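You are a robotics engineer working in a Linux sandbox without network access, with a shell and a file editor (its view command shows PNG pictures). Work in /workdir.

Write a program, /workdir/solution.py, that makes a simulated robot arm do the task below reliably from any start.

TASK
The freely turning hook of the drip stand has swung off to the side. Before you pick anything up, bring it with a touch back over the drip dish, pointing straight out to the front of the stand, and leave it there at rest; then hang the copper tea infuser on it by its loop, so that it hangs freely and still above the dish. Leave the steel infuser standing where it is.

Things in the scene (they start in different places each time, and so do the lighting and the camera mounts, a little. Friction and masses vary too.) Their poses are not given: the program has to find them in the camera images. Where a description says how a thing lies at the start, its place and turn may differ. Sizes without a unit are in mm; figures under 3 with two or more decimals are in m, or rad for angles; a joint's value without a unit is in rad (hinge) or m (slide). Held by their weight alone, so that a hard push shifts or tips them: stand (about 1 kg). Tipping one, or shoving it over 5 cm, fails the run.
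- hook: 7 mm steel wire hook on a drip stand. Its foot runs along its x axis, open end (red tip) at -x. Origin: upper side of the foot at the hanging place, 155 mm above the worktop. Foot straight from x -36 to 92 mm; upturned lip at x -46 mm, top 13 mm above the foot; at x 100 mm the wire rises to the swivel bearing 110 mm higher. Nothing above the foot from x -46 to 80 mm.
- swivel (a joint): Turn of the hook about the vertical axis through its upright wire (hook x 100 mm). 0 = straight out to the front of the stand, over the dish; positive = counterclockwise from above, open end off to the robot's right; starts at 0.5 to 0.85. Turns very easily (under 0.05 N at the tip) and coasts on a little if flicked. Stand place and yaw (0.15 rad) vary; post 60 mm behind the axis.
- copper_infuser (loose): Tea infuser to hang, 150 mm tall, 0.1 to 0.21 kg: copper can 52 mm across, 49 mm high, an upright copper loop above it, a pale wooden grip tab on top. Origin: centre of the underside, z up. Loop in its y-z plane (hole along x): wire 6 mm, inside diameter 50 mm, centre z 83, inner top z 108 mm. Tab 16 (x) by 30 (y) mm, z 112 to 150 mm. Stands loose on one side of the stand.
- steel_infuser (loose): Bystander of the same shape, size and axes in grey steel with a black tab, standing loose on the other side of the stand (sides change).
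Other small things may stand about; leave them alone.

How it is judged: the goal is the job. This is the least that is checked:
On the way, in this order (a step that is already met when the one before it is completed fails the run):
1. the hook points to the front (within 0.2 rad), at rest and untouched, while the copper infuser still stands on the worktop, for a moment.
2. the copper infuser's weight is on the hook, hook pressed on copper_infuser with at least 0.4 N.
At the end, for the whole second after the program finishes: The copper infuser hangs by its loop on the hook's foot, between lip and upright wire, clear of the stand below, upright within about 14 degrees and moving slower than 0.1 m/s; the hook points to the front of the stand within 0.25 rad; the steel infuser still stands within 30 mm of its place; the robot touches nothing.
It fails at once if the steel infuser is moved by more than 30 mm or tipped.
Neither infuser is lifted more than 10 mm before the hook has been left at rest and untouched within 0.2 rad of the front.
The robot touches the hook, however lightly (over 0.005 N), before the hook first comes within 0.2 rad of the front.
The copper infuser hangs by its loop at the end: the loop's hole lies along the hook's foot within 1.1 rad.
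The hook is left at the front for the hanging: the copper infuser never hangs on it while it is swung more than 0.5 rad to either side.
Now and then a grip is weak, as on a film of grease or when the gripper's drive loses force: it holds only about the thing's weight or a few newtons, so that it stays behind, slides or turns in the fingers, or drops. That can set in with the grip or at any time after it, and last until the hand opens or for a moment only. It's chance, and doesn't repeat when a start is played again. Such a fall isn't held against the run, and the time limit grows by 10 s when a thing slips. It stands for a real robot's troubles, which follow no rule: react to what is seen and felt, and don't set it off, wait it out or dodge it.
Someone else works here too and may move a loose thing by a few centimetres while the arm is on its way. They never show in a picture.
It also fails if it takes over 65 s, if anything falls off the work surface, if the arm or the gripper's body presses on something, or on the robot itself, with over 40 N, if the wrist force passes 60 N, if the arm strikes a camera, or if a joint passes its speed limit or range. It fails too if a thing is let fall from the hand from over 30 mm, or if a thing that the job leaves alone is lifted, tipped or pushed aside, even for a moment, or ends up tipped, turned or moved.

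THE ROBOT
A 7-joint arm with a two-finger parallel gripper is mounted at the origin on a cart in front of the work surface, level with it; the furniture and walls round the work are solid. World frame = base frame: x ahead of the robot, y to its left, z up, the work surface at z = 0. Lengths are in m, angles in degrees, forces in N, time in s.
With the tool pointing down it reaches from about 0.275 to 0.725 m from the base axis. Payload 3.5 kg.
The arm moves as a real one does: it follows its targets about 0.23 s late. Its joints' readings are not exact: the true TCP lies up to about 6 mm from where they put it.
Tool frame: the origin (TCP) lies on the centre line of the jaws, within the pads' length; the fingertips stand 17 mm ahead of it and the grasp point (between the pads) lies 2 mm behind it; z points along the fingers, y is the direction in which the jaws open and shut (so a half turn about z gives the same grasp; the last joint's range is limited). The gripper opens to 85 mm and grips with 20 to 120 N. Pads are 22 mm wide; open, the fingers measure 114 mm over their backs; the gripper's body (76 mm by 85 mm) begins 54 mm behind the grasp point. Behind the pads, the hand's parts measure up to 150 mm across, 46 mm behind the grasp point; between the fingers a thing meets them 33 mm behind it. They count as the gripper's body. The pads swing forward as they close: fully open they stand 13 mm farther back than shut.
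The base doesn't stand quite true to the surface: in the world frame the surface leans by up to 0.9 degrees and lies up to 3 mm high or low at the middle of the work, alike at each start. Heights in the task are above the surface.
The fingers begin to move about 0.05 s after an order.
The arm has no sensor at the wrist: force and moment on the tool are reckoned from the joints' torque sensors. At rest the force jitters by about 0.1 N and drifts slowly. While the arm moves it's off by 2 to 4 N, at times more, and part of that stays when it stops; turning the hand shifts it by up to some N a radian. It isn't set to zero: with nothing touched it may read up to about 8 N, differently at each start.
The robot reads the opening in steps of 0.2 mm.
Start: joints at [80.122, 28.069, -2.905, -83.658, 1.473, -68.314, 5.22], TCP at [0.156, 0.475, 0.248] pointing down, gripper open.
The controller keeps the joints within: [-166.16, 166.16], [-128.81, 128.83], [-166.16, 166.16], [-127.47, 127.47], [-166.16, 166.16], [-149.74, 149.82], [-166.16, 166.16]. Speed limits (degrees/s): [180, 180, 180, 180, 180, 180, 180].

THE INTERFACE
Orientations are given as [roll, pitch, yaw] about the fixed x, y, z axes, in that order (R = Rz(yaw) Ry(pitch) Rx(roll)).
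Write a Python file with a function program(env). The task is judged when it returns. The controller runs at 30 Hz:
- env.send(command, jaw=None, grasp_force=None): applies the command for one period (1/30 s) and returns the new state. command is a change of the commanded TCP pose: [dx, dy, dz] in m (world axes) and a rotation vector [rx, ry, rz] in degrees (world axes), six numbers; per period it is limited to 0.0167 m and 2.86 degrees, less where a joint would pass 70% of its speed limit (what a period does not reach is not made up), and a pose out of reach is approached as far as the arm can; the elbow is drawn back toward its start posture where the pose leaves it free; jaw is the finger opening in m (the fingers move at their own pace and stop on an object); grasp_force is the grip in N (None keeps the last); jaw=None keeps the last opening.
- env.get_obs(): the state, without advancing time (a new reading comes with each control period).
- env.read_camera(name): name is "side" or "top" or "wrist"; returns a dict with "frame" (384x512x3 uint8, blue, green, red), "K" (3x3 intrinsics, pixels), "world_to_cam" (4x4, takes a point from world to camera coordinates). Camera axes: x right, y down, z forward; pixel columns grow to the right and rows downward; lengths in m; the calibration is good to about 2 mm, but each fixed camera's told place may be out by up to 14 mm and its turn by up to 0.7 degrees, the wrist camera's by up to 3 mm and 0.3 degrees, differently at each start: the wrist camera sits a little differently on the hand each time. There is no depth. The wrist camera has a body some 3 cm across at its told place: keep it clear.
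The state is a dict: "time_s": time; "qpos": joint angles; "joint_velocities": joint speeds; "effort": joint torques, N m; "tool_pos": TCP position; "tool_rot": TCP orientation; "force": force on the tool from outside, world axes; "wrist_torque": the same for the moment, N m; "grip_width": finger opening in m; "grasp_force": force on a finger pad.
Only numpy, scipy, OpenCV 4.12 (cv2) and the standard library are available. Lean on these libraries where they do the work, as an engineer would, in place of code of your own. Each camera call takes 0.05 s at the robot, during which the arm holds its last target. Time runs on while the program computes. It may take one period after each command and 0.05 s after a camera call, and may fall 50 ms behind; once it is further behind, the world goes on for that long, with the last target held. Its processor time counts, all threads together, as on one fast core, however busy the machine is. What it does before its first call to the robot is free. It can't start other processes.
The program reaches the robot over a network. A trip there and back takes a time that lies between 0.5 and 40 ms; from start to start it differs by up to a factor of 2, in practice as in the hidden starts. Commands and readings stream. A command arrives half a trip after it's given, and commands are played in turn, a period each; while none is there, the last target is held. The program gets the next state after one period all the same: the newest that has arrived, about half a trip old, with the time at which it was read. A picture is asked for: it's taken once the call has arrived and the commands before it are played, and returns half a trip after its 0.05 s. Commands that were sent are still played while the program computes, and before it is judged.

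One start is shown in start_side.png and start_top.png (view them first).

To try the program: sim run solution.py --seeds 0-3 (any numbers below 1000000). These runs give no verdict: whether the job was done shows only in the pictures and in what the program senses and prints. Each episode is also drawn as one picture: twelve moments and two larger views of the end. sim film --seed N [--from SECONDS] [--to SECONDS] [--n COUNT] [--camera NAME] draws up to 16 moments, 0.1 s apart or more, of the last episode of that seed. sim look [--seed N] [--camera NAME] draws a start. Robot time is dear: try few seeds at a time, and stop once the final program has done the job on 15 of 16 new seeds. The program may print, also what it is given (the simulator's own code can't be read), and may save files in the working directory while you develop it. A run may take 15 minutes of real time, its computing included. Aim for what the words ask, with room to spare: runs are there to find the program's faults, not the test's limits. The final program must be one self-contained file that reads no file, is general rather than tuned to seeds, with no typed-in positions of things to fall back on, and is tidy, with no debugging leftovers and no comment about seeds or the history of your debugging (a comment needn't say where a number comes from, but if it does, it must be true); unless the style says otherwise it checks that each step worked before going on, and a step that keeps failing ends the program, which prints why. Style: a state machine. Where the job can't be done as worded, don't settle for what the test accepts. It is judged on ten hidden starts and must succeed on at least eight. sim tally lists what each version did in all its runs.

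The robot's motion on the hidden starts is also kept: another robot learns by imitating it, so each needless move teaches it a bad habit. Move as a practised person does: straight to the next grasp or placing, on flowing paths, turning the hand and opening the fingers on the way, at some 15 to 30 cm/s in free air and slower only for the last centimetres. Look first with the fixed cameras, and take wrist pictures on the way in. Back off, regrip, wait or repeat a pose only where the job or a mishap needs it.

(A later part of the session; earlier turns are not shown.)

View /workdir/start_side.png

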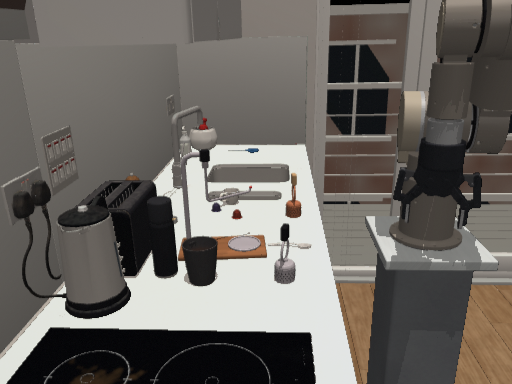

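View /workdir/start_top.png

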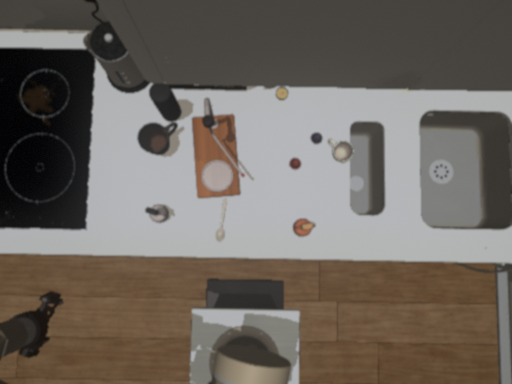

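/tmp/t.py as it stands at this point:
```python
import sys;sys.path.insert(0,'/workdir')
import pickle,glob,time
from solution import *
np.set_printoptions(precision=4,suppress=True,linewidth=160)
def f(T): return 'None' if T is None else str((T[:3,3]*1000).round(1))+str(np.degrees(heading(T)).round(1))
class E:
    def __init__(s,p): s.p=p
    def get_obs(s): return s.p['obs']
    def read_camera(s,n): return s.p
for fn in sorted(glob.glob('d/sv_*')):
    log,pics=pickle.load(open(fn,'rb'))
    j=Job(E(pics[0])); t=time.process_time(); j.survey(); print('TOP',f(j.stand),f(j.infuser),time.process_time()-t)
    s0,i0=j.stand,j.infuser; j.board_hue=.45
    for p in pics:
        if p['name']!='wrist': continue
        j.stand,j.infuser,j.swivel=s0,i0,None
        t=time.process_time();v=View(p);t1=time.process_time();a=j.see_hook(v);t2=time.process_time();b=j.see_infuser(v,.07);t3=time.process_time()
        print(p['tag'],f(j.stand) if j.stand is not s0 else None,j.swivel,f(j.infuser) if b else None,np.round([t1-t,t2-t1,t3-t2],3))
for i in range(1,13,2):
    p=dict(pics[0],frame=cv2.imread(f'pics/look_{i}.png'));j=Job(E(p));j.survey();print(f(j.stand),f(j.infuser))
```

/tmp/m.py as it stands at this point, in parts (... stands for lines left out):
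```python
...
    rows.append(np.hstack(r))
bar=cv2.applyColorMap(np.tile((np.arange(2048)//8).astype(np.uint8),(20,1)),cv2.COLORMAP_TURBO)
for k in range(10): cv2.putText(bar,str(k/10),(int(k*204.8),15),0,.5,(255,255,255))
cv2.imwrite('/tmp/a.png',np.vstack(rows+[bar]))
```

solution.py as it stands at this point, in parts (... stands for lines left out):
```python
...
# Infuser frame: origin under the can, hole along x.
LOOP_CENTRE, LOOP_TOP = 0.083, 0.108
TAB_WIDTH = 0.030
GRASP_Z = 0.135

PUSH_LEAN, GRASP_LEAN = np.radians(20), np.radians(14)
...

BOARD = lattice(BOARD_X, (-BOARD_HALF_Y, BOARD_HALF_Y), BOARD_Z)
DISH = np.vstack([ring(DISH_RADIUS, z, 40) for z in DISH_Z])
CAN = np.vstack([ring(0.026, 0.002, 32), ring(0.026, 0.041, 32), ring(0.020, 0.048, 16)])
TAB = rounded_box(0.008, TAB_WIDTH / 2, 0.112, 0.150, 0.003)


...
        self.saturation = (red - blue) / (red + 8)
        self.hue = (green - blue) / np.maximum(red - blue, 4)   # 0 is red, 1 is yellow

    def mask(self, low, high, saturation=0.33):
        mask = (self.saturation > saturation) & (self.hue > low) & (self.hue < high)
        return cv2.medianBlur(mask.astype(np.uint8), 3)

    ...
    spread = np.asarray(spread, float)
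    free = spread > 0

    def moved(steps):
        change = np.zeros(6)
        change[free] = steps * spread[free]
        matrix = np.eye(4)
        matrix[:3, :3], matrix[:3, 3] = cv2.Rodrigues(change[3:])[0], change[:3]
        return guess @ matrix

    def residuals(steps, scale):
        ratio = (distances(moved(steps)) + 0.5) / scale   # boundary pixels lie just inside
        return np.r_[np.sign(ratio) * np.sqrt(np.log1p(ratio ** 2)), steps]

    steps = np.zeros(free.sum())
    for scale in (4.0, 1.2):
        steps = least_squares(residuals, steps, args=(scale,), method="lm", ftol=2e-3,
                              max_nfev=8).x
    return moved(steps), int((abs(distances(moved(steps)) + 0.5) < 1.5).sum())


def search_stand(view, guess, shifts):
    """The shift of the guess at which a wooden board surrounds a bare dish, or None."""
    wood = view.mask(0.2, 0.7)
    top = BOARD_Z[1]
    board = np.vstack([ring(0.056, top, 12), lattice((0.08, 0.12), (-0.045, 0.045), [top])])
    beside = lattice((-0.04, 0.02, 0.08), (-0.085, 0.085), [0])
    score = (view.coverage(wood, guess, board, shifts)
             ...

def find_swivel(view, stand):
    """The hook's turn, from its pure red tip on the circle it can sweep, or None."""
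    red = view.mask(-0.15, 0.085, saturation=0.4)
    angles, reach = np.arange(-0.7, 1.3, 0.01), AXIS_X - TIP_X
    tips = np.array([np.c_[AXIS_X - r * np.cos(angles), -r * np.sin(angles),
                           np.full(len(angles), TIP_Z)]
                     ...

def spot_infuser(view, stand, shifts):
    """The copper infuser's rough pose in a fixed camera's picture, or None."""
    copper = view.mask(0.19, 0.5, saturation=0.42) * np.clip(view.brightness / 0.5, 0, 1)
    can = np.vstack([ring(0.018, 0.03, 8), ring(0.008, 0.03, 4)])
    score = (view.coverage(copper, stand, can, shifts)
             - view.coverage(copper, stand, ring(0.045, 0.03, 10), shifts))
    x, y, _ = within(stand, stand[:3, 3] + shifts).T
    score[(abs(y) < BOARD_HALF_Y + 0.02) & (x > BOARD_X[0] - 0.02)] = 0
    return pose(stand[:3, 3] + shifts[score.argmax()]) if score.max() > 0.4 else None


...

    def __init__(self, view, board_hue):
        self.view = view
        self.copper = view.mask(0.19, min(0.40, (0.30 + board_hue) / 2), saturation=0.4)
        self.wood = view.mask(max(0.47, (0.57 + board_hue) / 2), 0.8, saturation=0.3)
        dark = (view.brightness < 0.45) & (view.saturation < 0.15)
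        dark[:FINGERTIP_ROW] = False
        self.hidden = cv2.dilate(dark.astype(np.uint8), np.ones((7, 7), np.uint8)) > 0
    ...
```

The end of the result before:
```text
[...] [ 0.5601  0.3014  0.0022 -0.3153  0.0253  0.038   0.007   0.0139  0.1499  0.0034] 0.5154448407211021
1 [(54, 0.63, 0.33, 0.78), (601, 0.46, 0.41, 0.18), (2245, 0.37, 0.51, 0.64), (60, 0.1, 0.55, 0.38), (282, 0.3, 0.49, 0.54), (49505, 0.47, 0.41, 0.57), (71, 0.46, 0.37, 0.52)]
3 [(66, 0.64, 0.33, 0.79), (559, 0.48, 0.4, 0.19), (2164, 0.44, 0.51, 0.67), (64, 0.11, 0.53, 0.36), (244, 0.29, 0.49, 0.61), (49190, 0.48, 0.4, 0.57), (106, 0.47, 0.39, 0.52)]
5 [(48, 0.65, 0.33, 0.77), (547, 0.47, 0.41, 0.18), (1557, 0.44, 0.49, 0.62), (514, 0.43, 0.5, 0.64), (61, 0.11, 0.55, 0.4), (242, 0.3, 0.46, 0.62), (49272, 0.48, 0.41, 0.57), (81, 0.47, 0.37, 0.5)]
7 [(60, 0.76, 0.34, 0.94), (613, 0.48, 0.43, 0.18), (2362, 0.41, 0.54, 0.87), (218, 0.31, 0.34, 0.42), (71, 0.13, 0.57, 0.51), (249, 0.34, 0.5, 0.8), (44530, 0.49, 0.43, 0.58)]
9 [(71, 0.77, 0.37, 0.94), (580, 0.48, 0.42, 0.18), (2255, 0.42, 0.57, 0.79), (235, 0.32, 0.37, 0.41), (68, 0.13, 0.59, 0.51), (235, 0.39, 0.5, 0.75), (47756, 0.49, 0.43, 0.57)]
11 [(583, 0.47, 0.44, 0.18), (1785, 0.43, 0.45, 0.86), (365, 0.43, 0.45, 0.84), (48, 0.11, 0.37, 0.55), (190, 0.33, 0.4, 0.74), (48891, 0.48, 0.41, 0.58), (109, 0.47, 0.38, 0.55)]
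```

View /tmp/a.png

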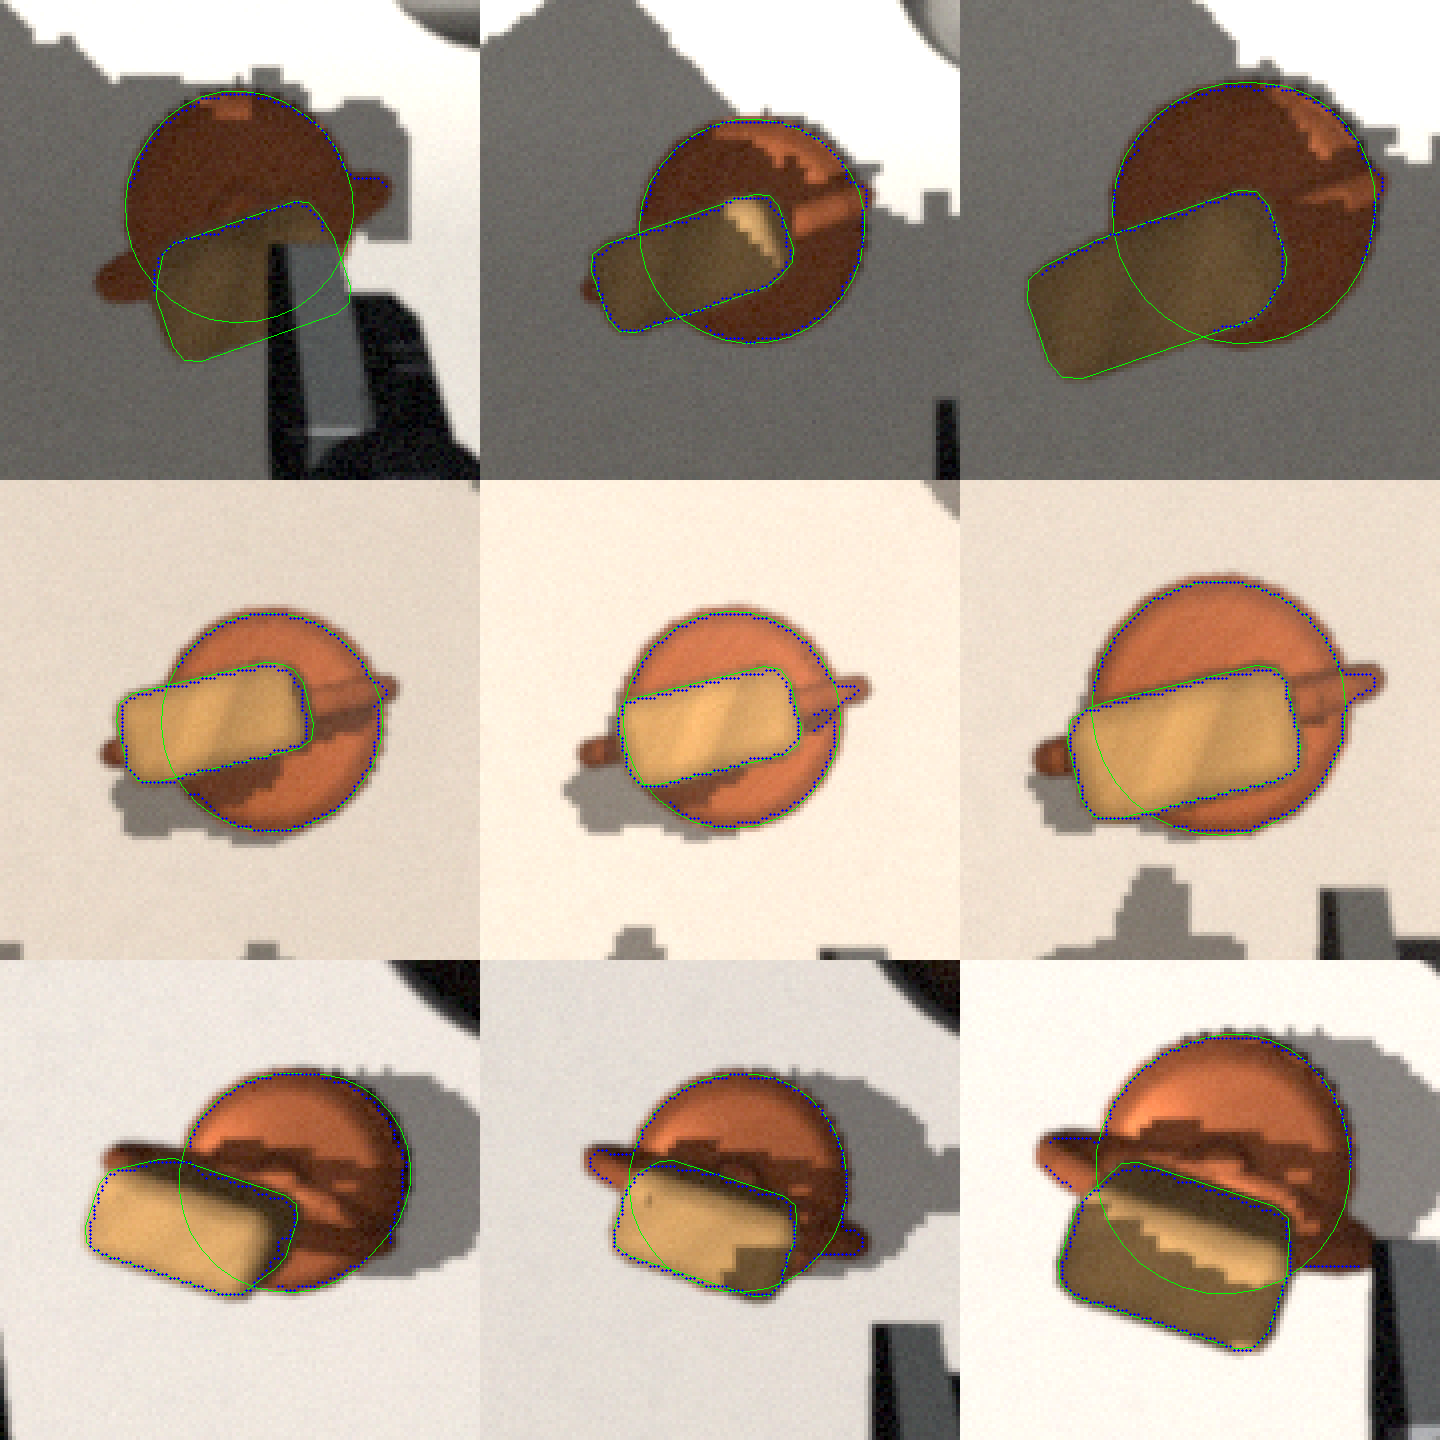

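```bash
cd /workdir; python3 - <<'E'
s=open('solution.py').read()
def rep(a,b):
    global s
    assert a in s,a
    s=s.replace(a,b)
rep("ring(0.026, 0.041, 32), ring(0.020, 0.048, 16)","ring(0.026, 0.036, 32), ring(0.018, 0.047, 16)")
rep("0.112, 0.150, 0.003)","0.112, 0.150, 0.004)")
rep("GRASP_Z = 0.135","GRASP_Z = 0.136")
a=s.index("    def moved(steps):");b=s.index("def search_stand")
s=s[:a]+'''    def moved(steps):
        change = np.zeros(6)
        change[free] = steps[1:] * spread[free]
        matrix = np.eye(4)
        matrix[:3, :3], matrix[:3, 3] = cv2.Rodrigues(change[3:])[0], change[:3]
        return guess @ matrix

    def errors(steps):
        margin = 0.8 + 0.3 * steps[0]       # a mask ends a little inside the true outline
        return distances(moved(steps)) + margin

    def residuals(steps, scale):
        ratio = errors(steps) / scale
        return np.r_[0.7 * np.sign(ratio) * np.sqrt(np.log1p(ratio ** 2)), steps]

    steps = np.zeros(1 + free.sum())
    for scale in (4.0, 1.2):
        steps = least_squares(residuals, steps, args=(scale,), method="lm", ftol=3e-3,
                              max_nfev=7).x
    return moved(steps), int((abs(errors(steps)) < 1.5).sum())


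'''+s[b:]
rep('''    copper = view.mask(0.19, 0.5, saturation=0.42) * np.clip(view.brightness / 0.5, 0, 1)
''','''    chroma = view.saturation * view.brightness
    copper, wood = chroma * view.mask(0.19, 0.55), chroma * view.mask(0.19, 0.7)
''')
rep("- view.coverage(copper, stand, ring(0.045","- 2 * view.coverage(wood, stand, ring(0.045")
rep("if score.max() > 0.4 else","if score.max() > 0.1 else")
rep("(view.brightness < 0.45) & (view.saturation < 0.15)","(view.brightness < 0.25) & (view.saturation < 0.15)")
rep("saturation=0.4)\n        self.wood","saturation=0.33)\n        self.wood")
rep("0.8, saturation=0.3)","0.8, saturation=0.25)")
open('solution.py','w').write(s)
E
OMP_NUM_THREADS=1 python3 /tmp/t.py | grep -v "None None None"; cat solution.py dbg_tail.py > dbg.py; sim run dbg.py --seeds 2-3
```

```text
TOP [508.3 -45.2   0. ]1.6 [ 400. -292.    0.]0.0 0.14792386299999993
s1_mv [511.5 -31.3   9.1]1.2 None None [0.01  0.051 0.004]
s1_mv [513.9 -34.7   0.5]1.2 None None [0.008 0.041 0.004]
s1_mv [489.3 -28.8   1. ]1.2 0.5259424786354998 None [0.01  0.039 0.004]
s1_mv [488.8 -29.3   1.6]1.2 0.5282152170287218 None [0.007 0.043 0.005]
s1 [489.6 -29.6   1. ]1.3 0.5251635340474209 None [0.014 0.051 0.006]
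s2 [488.6 -29.5   0.5]1.2 0.5325284222767679 [ 400.5 -284.6    0.2]3.5 [0.008 0.046 0.085]
c1_mv [489.2 -28.7  -0.2]1.2 0.5329738320012362 None [0.012 0.04  0.052]
c1_mv [488.5 -32.    7.7]1.1 None [ 401.  -283.3    2.8]16.8 [0.01  0.066 0.057]
c1 None None [ 401.2 -283.3    2.8]19.7 [0.008 0.004 0.055]
c2 None None [ 401.  -283.3    2.6]19.7 [0.009 0.004 0.048]
TOP [503.8   9.7   0. ]7.7 [528. 380.   0.]0.0 0.10437736499999994
s1_mv [519.8 -10.9  -4. ]7.8 None None [0.006 0.039 0.004]
s1_mv [519.3  -9.   -2.1]7.5 None None [0.006 0.037 0.005]
s1_mv [519.   -8.3  -0.3]7.4 0.6099631423842389 None [0.008 0.048 0.006]
s1 [518.8  -8.5  -0.3]7.5 0.6090487747054606 None [0.019 0.049 0.006]
s2 [519.6  -8.5  -1.9]7.5 0.6057703696821216 None [0.011 0.059 0.007]
c1_mv [518.9  -8.7  -0.8]7.5 0.6065347795481835 None [0.022 0.049 0.006]
c1_mv [519.   -9.4  -2.5]7.5 None None [0.012 0.051 0.005]
c1_mv [519.  -11.   -4.3]7.4 None [541.4 363.   -0.8]7.2 [0.022 0.053 0.071]
c1_mv [518.1 -11.9  -2.4]7.6 None [540.6 363.3  -2.5]12.6 [0.012 0.048 0.061]
c1_mv None None [540.4 363.   -2.8]13.4 [0.011 0.006 0.059]
c1_mv None None [540.3 362.3  -0.5]13.9 [0.017 0.006 0.059]
c1 None None [540.4 362.1  -0.2]14.8 [0.011 0.006 0.054]
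c2 None None [540.4 361.7  -0.2]15.0 [0.019 0.006 0.059]
TOP [599.5  26.5   0. ]-7.1 [568. 308.   0.]0.0 0.13474783099999987
s1_mv [590.9  18.7   5.4]-7.7 None None [0.015 0.078 0.007]
s1_mv [592.6  17.9  -0.5]-7.6 None None [0.011 0.061 0.008]
s1_mv [591.9  18.4   0.4]-7.5 0.6952707233484665 None [0.018 0.045 0.006]
s1_mv [591.2  18.6   0.8]-7.4 0.6922605472588635 None [0.01  0.057 0.007]
s1 [591.2  19.1   0.1]-7.3 0.6977260144793982 None [0.012 0.046 0.004]
s2 [591.2  19.2  -1.1]-7.3 0.7061511784377595 None [0.008 0.04  0.004]
c1_mv [590.8  20.1  -0.4]-7.4 0.6994137505918413 None [0.015 0.037 0.006]
c1_mv [590.5  20.4  -0.4]-7.4 0.6986559893695738 None [0.016 0.047 0.009]
c1_mv [590.6  20.   -1.9]-7.4 None [560.7 302.8   0.2]-16.2 [0.015 0.046 0.056]
c1_mv [590.3  19.2  -2.9]-7.5 None [559.9 303.   -1.6]-16.1 [0.009 0.04  0.051]
c1_mv [589.7  18.9  -1.4]-7.5 None [559.7 302.5  -1.1]-18.2 [0.008 0.044 0.059]
c1 [589.6  21.    4.2]-7.4 None [559.7 301.5   0.7]-16.8 [0.016 0.056 0.043]
c2 None None [559.6 301.4  -0.9]-18.3 [0.013 0.006 0.061]
[537.3   7.    0. ]7.1 [568. 388.   0.]0.0
[599.5  26.5   0. ]-7.1 [568. 308.   0.]0.0
[519.1 -35.9   0. ]0.5 [ 408. -284.    0.]0.0
[507.6  50.6   0. ]-7.3 [ 416. -204.    0.]0.0
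[563.  24.   0.]-4.4 [ 480. -140.    0.]0.0
[537.6 -50.2   0. ]-5.0 [512. 220.   0.]0.0
seed 2: ran (18.17 s)
  peaks (forces smoothed over 0.04 s; joint_speed as a share of its limit): {'wrist_N': 4.15, 'joint_speed': 0.26}; upsets: ['stand was moved 19 mm at 3.9 s']
  printed:
     0.00 survey           sw None st [599.5  26.5   0. ][ 0.   0.  -7.1] inf [568. 308.   0.][0. 0. 0.] held None w 85.3
     2.38 approach_hook    sw 0.696 st [591.5  18.2   0.7][ 0.   0.  -7.5] inf [568. 308.   0.][0. 0. 0.] held None w 0.0
     5.92 push_hook        sw 0.696 st [590.1  19.1   0. ][ 0.   0.  -7.3] inf [568. 308.   0.][0. 0. 0.] held None w 0.0
     6.98 check_hook       sw -0.069 st [606.6  11.2   1.2][ 0.   0.  -7.4] inf [568.  308.    1.2][0. 0. 0.] held None w 0.0
     7.94 approach_infuser sw -0.069 st [606.6  11.2   1.2][ 0.   0.  -7.4] inf [559.9 303.3  -0.7][  0.    0.  -17.2] held None w 61.9
    10.24 grasp            sw -0.069 st [606.6  11.2   1.2][ 0.   0.  -7.4] inf [559.4 301.7  -1. ][  0.    0.  -17.2] held [ -0.4   1.2 135.6][-180.  -14.    0.] w 29.2
    12.34 carry            sw -0.069 st [606.6  11.2   1.2][ 0.   0.  -7.4] inf [559.4 301.7  -1. ][  0.    0.  -17.2] held [ -0.4   1.2 135.6][-180.  -14.    0.] w 29.2
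    contact
    16.76 thread           sw -0.069 st [606.3  10.6   1.1][ 0.   0.  -7.4] inf [559.4 301.7  -1. ][  0.    0.  -17.2] held [ -0.4   1.2 135.6][-180.  -14.    0.] w 61.9
    d/run_1799216938248.pkl
seed 3: ran (17.13 s)
  peaks (forces smoothed over 0.04 s; joint_speed as a share of its limit): {'wrist_N': 10.63, 'joint_speed': 0.4}; upsets: ['stand was moved 25 mm at 2.0 s']
  printed:
     0.00 survey           sw None st [508.3 -45.2   0. ][0.  0.  1.6] inf [ 400. -292.    0.][0. 0. 0.] held None w 85.3
     2.45 approach_hook    sw 0.527 st [489.1 -29.8   1.7][0.  0.  1.2] inf [ 400. -292.    0.][0. 0. 0.] held None w 0.0
     5.45 push_hook        sw 0.527 st [488.3 -30.2   1.1][0.  0.  1.3] inf [ 400. -292.    0.][0. 0. 0.] held None w 0.0
     6.45 check_hook       sw -0.024 st [489.5 -29.9   1.9][0.  0.  1.2] inf [ 400.  -292.     1.9][0. 0. 0.] held None w 0.0
     7.31 approach_infuser sw -0.024 st [489.5 -29.9   1.9][0.  0.  1.2] inf [ 401.3 -283.4    0.8][ 0.   0.  17.8] held None w 61.9
     9.38 grasp            sw -0.024 st [489.5 -29.9   1.9][0.  0.  1.2] inf [ 401.2 -283.3    2.6][ 0.   0.  20.3] held [  0.7   0.3 136.3][179.9 -14.1   0. ] w 29.2
    11.41 carry            sw -0.024 st [489.5 -29.9   1.9][0.  0.  1.2] inf [ 401.2 -283.3    2.6][ 0.   0.  20.3] held [  0.7   0.3 136.3][179.9 -14.1   0. ] w 29.2
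    contact
    15.72 thread           sw -0.023 st [488.9 -29.5   2.4][0.  0.  1.1] inf [ 401.2 -283.3    2.6][ 0.   0.  20.3] held [  0.7   0.3 136.3][179.9 -14.1   0. ] w 61.9
    d/run_1799216928039.pkl
seed 2 drawn, picture: /workdir/pics/film_9_2.png
seed 3 drawn, picture: /workdir/pics/film_9_3.png
2 run
```

View /workdir/pics/film_9_2.png

```bash
cd /workdir; cat > /tmp/show.py <<'E'
import sys,pickle,glob,cv2,numpy as np
np.set_printoptions(precision=1,suppress=True,linewidth=160)
ims=[]
for f in sys.argv[1:]:
    log,pics=pickle.load(open(f,'rb'))
    ims+=[cv2.putText(np.clip(p['frame']*1.3,0,255).astype(np.uint8),'%s %.2f'%(p['tag'],p['obs']['time_s']),(5,20),0,.7,(0,0,255),2) for p in pics if p['name']!='top']
while len(ims)%4: ims.append(ims[0]*0)
cv2.imwrite('/tmp/a.png',np.vstack([np.hstack(ims[i:i+4]) for i in range(0,len(ims),4)]))
E
python3 /tmp/show.py d/run_1799216938248.pkl d/run_1799216928039.pkl
cat > /tmp/plot.py <<'E'
import sys,pickle,numpy as np,cv2
rows=[]
for f in sys.argv[1:]:
    log,pics=pickle.load(open(f,'rb'))
    T=np.array([l[2]['time_s'] for l in log]);P=np.array([l[2]['tool_pos'] for l in log]);F=np.array([l[2]['force'] for l in log])
    v=np.r_[0,np.linalg.norm(np.diff(P,axis=0),axis=1)/np.maximum(np.diff(T),1e-3)]
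    im=np.full((420,1800,3),255,np.uint8);X=T/max(T[-1],18)*1790
    def ln(y,c): cv2.polylines(im,[np.c_[X,y].astype(np.int32)],False,c)
    for k in range(4): cv2.line(im,(0,200-k*60),(1800,200-k*60),(220,220,220))
    ln(200-v*600,(0,0,0));ln(200-(P[:,2]-.13)*1200,(255,0,0));ln(330-(F[:,2]-F[10,2])*10,(0,0,255));ln(200-np.array([l[2]['grip_width'] for l in log])*1000,(0,160,0))
    for t in range(int(T[-1])+1): cv2.putText(im,str(t),(int(t/max(T[-1],18)*1790),415),0,.5,(0,0,0))
    for p in pics: x=int(p['obs']['time_s']/max(T[-1],18)*1790);cv2.line(im,(x,0),(x,400),(200,200,0))
    rows.append(im)
    Q=np.array([l[2]['qpos'] for l in log]);print(Q.min(0).round(),Q.max(0).round(),'gaps',[(round(t,2),round(d,2)) for t,d in zip(T.tolist(),np.diff(T).tolist()) if d>.05])
cv2.imwrite('/tmp/b.png',np.vstack(rows))
E
python3 /tmp/plot.py d/run_1799216938248.pkl d/run_1799216928039.pkl
python3 - <<'E'
import pickle,numpy as np
np.set_printoptions(precision=1,suppress=True)
for f,r in(('d/run_1799216938248.pkl',[(3.5,4.3),(13.9,15.3)]),('d/run_1799216928039.pkl',[(1.95,2.05),(13.2,14.4)])):
  log,pics=pickle.load(open(f,'rb'))
  for c,j,o,t in log:
    if any(a<o['time_s']<b for a,b in r): print(round(o['time_s'],2),o['tool_pos']*1000,o['force'],c[2]*1000//.1/10,round(o['grip_width']*1000,1))
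E
```

View /tmp/a.png

View /tmp/b.png

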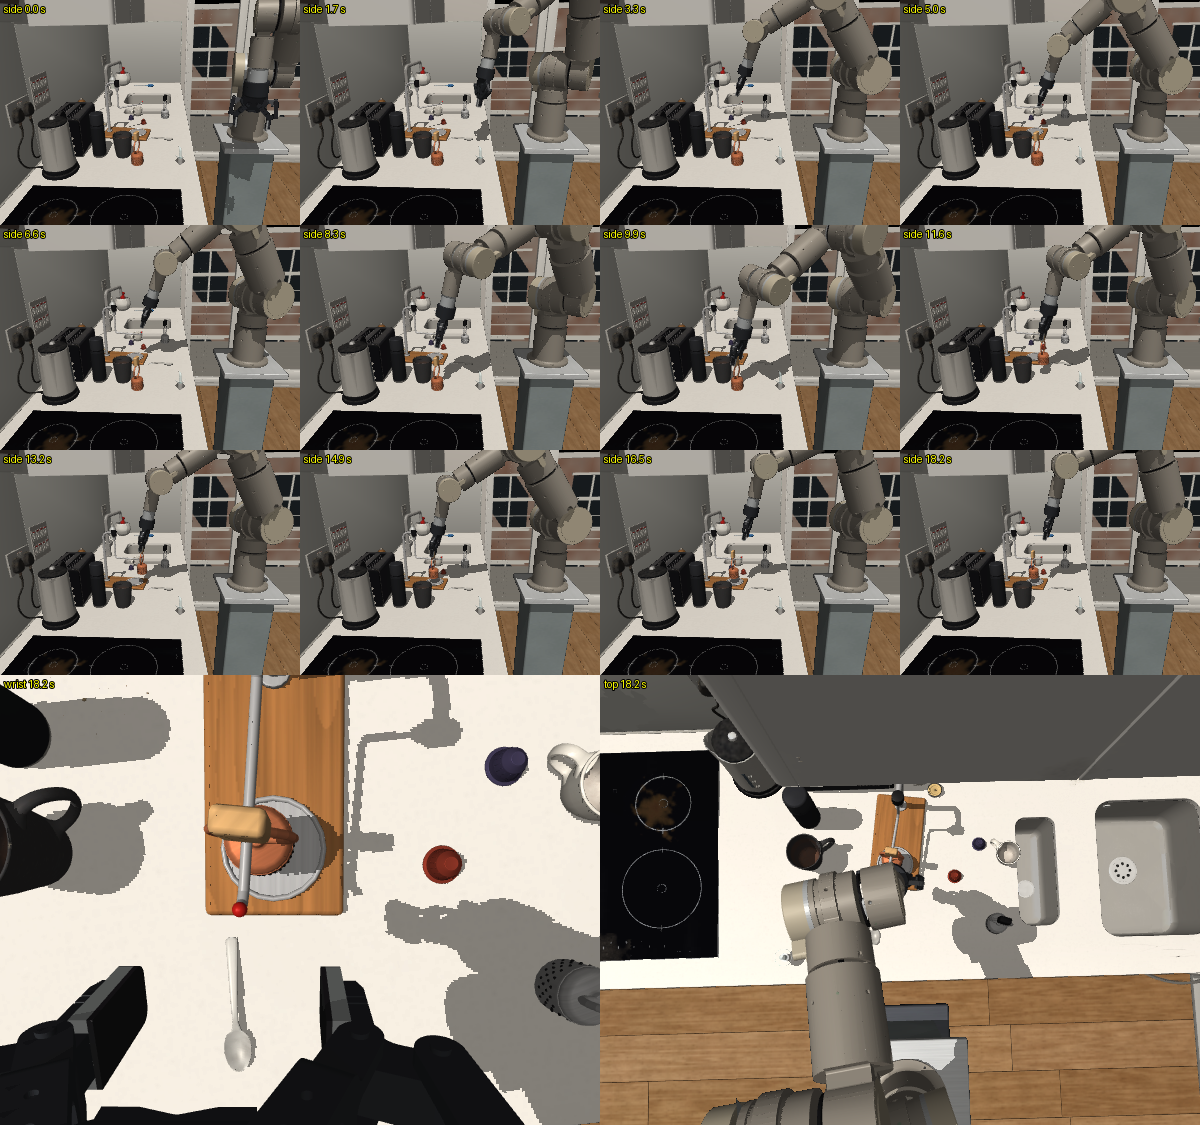

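```text
[   7.   19.  -26. -105.   -7.  -68.   -2.] [ 80.  49.  -3. -72.  12. -28.  60.] gaps [(2.38, 0.08), (3.43, 0.08), (6.98, 0.09), (7.94, 0.08), (8.46, 0.08), (10.24, 0.08), (10.89, 0.08), (12.34, 0.08)]
[ -35.   11.  -30. -115.    2.  -68.  -72.] [ 80.  31.  -3. -84.  23. -24.   6.] gaps [(2.45, 0.08), (3.23, 0.08), (6.45, 0.09), (7.31, 0.08), (7.86, 0.08), (9.38, 0.08), (10.03, 0.08), (11.41, 0.08)]
3.52 [609.7 -77.  207.5] [-2.  -4.  -4.4] -2.5 0.0
3.55 [610.9 -78.5 205.6] [-2.6 -3.3 -4.3] -2.6 0.0
3.58 [611.9 -79.4 203.9] [-2.4 -3.  -3.5] -2.8 0.0
3.62 [613.  -80.  202.5] [-2.  -3.2 -3.6] -2.9 0.0
3.65 [614.1 -80.5 201.2] [-2.5 -2.7 -3.9] -3.0 0.0
3.68 [615.1 -80.8 199.8] [-3.  -3.2 -4.3] -3.1 0.0
3.72 [616.5 -81.  198.5] [-3.1 -3.1 -4.5] -3.3 0.0
3.75 [617.5 -81.1 197. ] [-3.4 -2.5 -3.3] -3.4 0.0
3.78 [618.  -81.1 194.8] [-2.9 -2.2 -3. ] -3.4 0.0
3.82 [618.1 -81.1 192. ] [-3.2 -1.9 -2.8] -3.4 0.0
3.85 [617.8 -81.1 188.9] [-2.6 -1.8 -2.9] -3.2 0.0
3.88 [617.4 -81.1 185.6] [-2.4 -2.3 -3.8] -2.8 0.0
3.92 [617.2 -81.1 182.3] [-2.6 -2.4 -3.3] -2.4 0.0
3.95 [617.  -81.1 179. ] [-2.7 -2.4 -3.9] -2.0 0.0
3.98 [616.8 -81.2 175.8] [-2.1 -2.5 -4.8] -1.5 0.0
4.02 [616.5 -81.1 172.7] [-2.1 -3.3 -5.1] -1.1 0.0
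4.05 [616.1 -80.9 169.8] [-0.9 -3.7 -4.8] -0.7 0.0
4.08 [615.5 -80.6 167.2] [-1.1 -3.1 -4.2] -0.3 0.0
4.12 [614.9 -80.3 164.9] [-1.3 -2.8 -3.8] 0.0 0.0
4.15 [614.  -80.1 163. ] [-1.8 -3.8 -4.2] 0.0 0.0
4.18 [612.9 -79.7 161.5] [-2.6 -4.1 -3.6] 0.0 0.0
4.22 [611.7 -78.6 160.3] [-2.7 -3.4 -3.6] 0.0 0.0
4.25 [610.5 -76.8 158.9] [-1.3 -3.4 -3.6] 0.0 0.0
4.28 [609.  -74.5 157.4] [-0.7 -3.  -4.5] 0.0 0.0
13.93 [605.8  19.2 198.5] [-1.7 -2.7 -7.2] -0.9 29.2
13.96 [606.3  19.2 197.4] [-2.4 -2.2 -7.4] -0.8 29.2
13.99 [607.   19.2 196.5] [-2.6 -2.  -7.6] -0.7 29.2
14.03 [607.6  19.3 195.8] [-3.2 -2.6 -7.4] -0.6 29.2
14.06 [608.2  19.4 195.1] [-2.5 -2.4 -7.5] -0.4 29.2
14.09 [608.5  19.4 194.4] [-2.1 -2.3 -6.8] -0.5 29.2
14.12 [608.6  19.4 193.5] [-2.4 -1.8 -7.1] -0.5 29.2
14.16 [608.4  19.3 192.5] [-1.3 -2.4 -6.7] -0.5 29.2
14.19 [608.2  19.3 191.7] [-1.8 -2.4 -6.6] -0.4 29.2
14.22 [608.   19.2 190.9] [-1.7 -1.9 -6.9] -0.5 29.2
14.26 [607.9  19.2 190.2] [-1.6 -2.2 -7. ] -0.5 29.2
14.29 [607.9  19.1 189.7] [-2.1 -1.9 -7.1] -0.5 29.2
14.32 [607.9  19.1 189.2] [-1.8 -1.4 -6.7] -0.4 29.2
14.36 [608.   19.1 188.8] [-2.  -1.9 -6.7] -0.5 29.2
14.39 [608.   19.1 188.3] [-1.9 -1.8 -6.1] -0.5 29.2
14.43 [608.   19.1 187.9] [-1.7 -1.8 -6.5] -0.5 29.2
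14.46 [608.   19.1 187.4] [-1.8 -1.8 -6.7] -0.4 29.2
14.49 [607.9  19.  186.9] [-1.6 -2.  -6.3] -0.5 29.2
14.53 [607.9  19.  186.5] [-1.9 -1.9 -6.5] -0.5 29.2
14.56 [607.9  19.  186.1] [-1.9 -1.7 -6.3] -0.5 29.2
14.59 [607.9  19.  185.6] [-1.8 -1.3 -6. ] -0.4 29.2
14.62 [607.9  19.  185.2] [-1.5 -1.3 -6. ] -0.4 29.2
14.66 [607.9  19.  184.8] [-1.3 -1.4 -6.1] -0.4 29.2
14.69 [607.8  19.  184.3] [-1.6 -1.8 -6.5] -0.3 29.2
14.72 [607.8  19.  183.9] [-1.4 -2.  -6.6] -0.3 29.2
14.76 [607.9  18.9 183.6] [-2.4 -1.4 -3.7] -0.2 29.2
14.79 [608.1  18.9 183.5] [-2.8 -1.6 -2.4] -0.2 29.2
14.82 [608.3  18.9 183.4] [-3.2 -1.9 -0.9] 3.6 29.2
14.86 [608.4  18.9 183.3] [-1.7 -2.  -4.4] 0.0 30.5
14.89 [608.1  19.  182.7] [-1.9 -1.9 -5.1] 0.0 35.2
14.93 [607.9  19.1 182.3] [-2.5 -1.8 -6. ] 0.0 40.0
14.96 [608.1  19.2 182.4] [-1.8 -1.6 -5.5] 0.0 45.0
14.99 [608.   19.2 182.7] [-2.  -1.4 -4.9] 0.0 50.0
15.03 [607.6  19.1 182.6] [-2.5 -1.7 -5.1] 0.0 54.8
15.06 [607.1  18.9 182.2] [-2.6 -1.  -5.6] 0.0 59.8
15.09 [607.   18.9 182.2] [-3.  -0.8 -5.8] 0.0 61.8
15.12 [607.2  18.9 182.5] [-3.1 -1.2 -5.5] 0.0 61.9
15.16 [607.5  19.  182.9] [-3.2 -1.  -5.3] 0.0 61.9
15.19 [607.8  19.  183.1] [-3.4 -1.5 -5.2] 0.0 61.9
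15.22 [607.9  19.1 183.1] [-3.3 -1.4 -5.5] 0.4 61.9
15.26 [607.9  19.1 183.2] [-3.3 -1.4 -5.6] 0.8 61.9
15.29 [607.9  19.1 183.3] [-3.3 -1.4 -5.6] 1.2 61.9
1.98 [354.6  94.5 236. ] [ 2.8 -0.7 -0.4] -0.3 0.0
2.02 [358.4  86.4 235.5] [ 1.7 -0.3 -0.1] -0.3 0.0
13.22 [490.  -26.7 192. ] [ 1.9 -1.9 -0.7] -0.5 29.2
13.26 [489.8 -26.7 191.2] [ 1.5 -2.2 -1.2] -0.5 29.2
13.29 [489.8 -26.7 190.5] [ 1.5 -1.6 -1.5] -0.4 29.2
13.32 [489.8 -26.7 190. ] [ 1.6 -1.3 -1.2] -0.5 29.2
13.36 [489.8 -26.7 189.5] [ 2.  -1.5 -1.7] -0.5 29.2
13.39 [489.9 -26.7 189. ] [ 2.3 -1.5 -1.7] -0.5 29.2
13.43 [489.9 -26.7 188.5] [ 2.  -1.6 -1.1] -0.4 29.2
13.46 [489.9 -26.7 188.1] [ 1.8 -1.5 -1. ] -0.5 29.2
13.49 [489.9 -26.7 187.6] [ 2.2 -1.5 -1. ] -0.5 29.2
13.53 [489.8 -26.7 187.2] [ 2.3 -1.1 -1. ] -0.5 29.2
13.56 [489.8 -26.7 186.7] [ 2.3 -0.8 -1. ] -0.4 29.2
13.59 [489.8 -26.7 186.3] [ 2.5 -1.4 -1.7] -0.5 29.2
13.62 [489.8 -26.8 185.8] [ 2.7 -1.  -1.3] -0.5 29.2
13.66 [489.8 -26.8 185.4] [ 2.9 -0.8 -0.9] -0.5 29.2
13.69 [489.7 -26.8 185. ] [ 2.7 -1.  -0.7] -0.4 29.2
13.72 [489.7 -26.8 184.6] [ 2.3 -1.  -0.2] -0.4 29.2
13.76 [489.9 -26.8 184.3] [ 1.2 -1.   3. ] -0.3 29.2
13.79 [490.1 -26.9 184.2] [ 0.9 -1.1  6. ] 1.8 29.2
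13.82 [490.3 -27.  184. ] [ 2.6 -1.1  2.4] 0.0 30.5
13.86 [490.1 -26.9 183.4] [ 2.3 -1.3  0.9] 0.0 35.0
13.89 [489.8 -26.8 182.9] [ 1.9 -1.   0.8] 0.0 40.0
13.93 [489.7 -26.7 182.9] [ 2.  -0.9  1.1] 0.0 45.0
13.96 [489.9 -26.7 183. ] [ 2.2 -1.   1.5] 0.0 49.8
13.99 [489.9 -26.7 183. ] [ 2.2 -1.   1.4] 0.0 54.8
14.03 [489.8 -26.7 182.9] [ 1.9 -0.9  1. ] 0.0 59.8
14.06 [489.8 -26.7 182.9] [ 1.9 -0.9  1. ] 0.0 61.8
14.09 [489.9 -26.7 183. ] [ 2.  -0.8  0.8] 0.0 61.9
14.12 [489.9 -26.7 183. ] [ 2.1 -0.7  0.9] 0.0 61.9
14.16 [489.8 -26.7 182.9] [ 2.  -0.4  1. ] 0.0 61.9
14.19 [489.6 -26.7 182.9] [ 2.2 -0.7  1. ] 0.4 61.9
14.22 [489.5 -26.7 182.9] [ 2.3 -0.7  1.1] 0.8 61.9
14.26 [489.5 -26.7 182.9] [ 2.3 -0.6  0.9] 1.2 61.9
14.29 [489.4 -26.7 182.9] [ 2.6 -0.6  0.8] 1.6 61.9
14.32 [489.1 -26.7 182.8] [ 2.4 -0.7  0.9] 2.0 61.9
14.36 [488.7 -26.6 182.7] [ 2.7 -0.9  0.6] 2.4 61.9
14.39 [488.3 -26.6 182.8] [ 2.6 -1.5  0.2] 2.9 61.9
```

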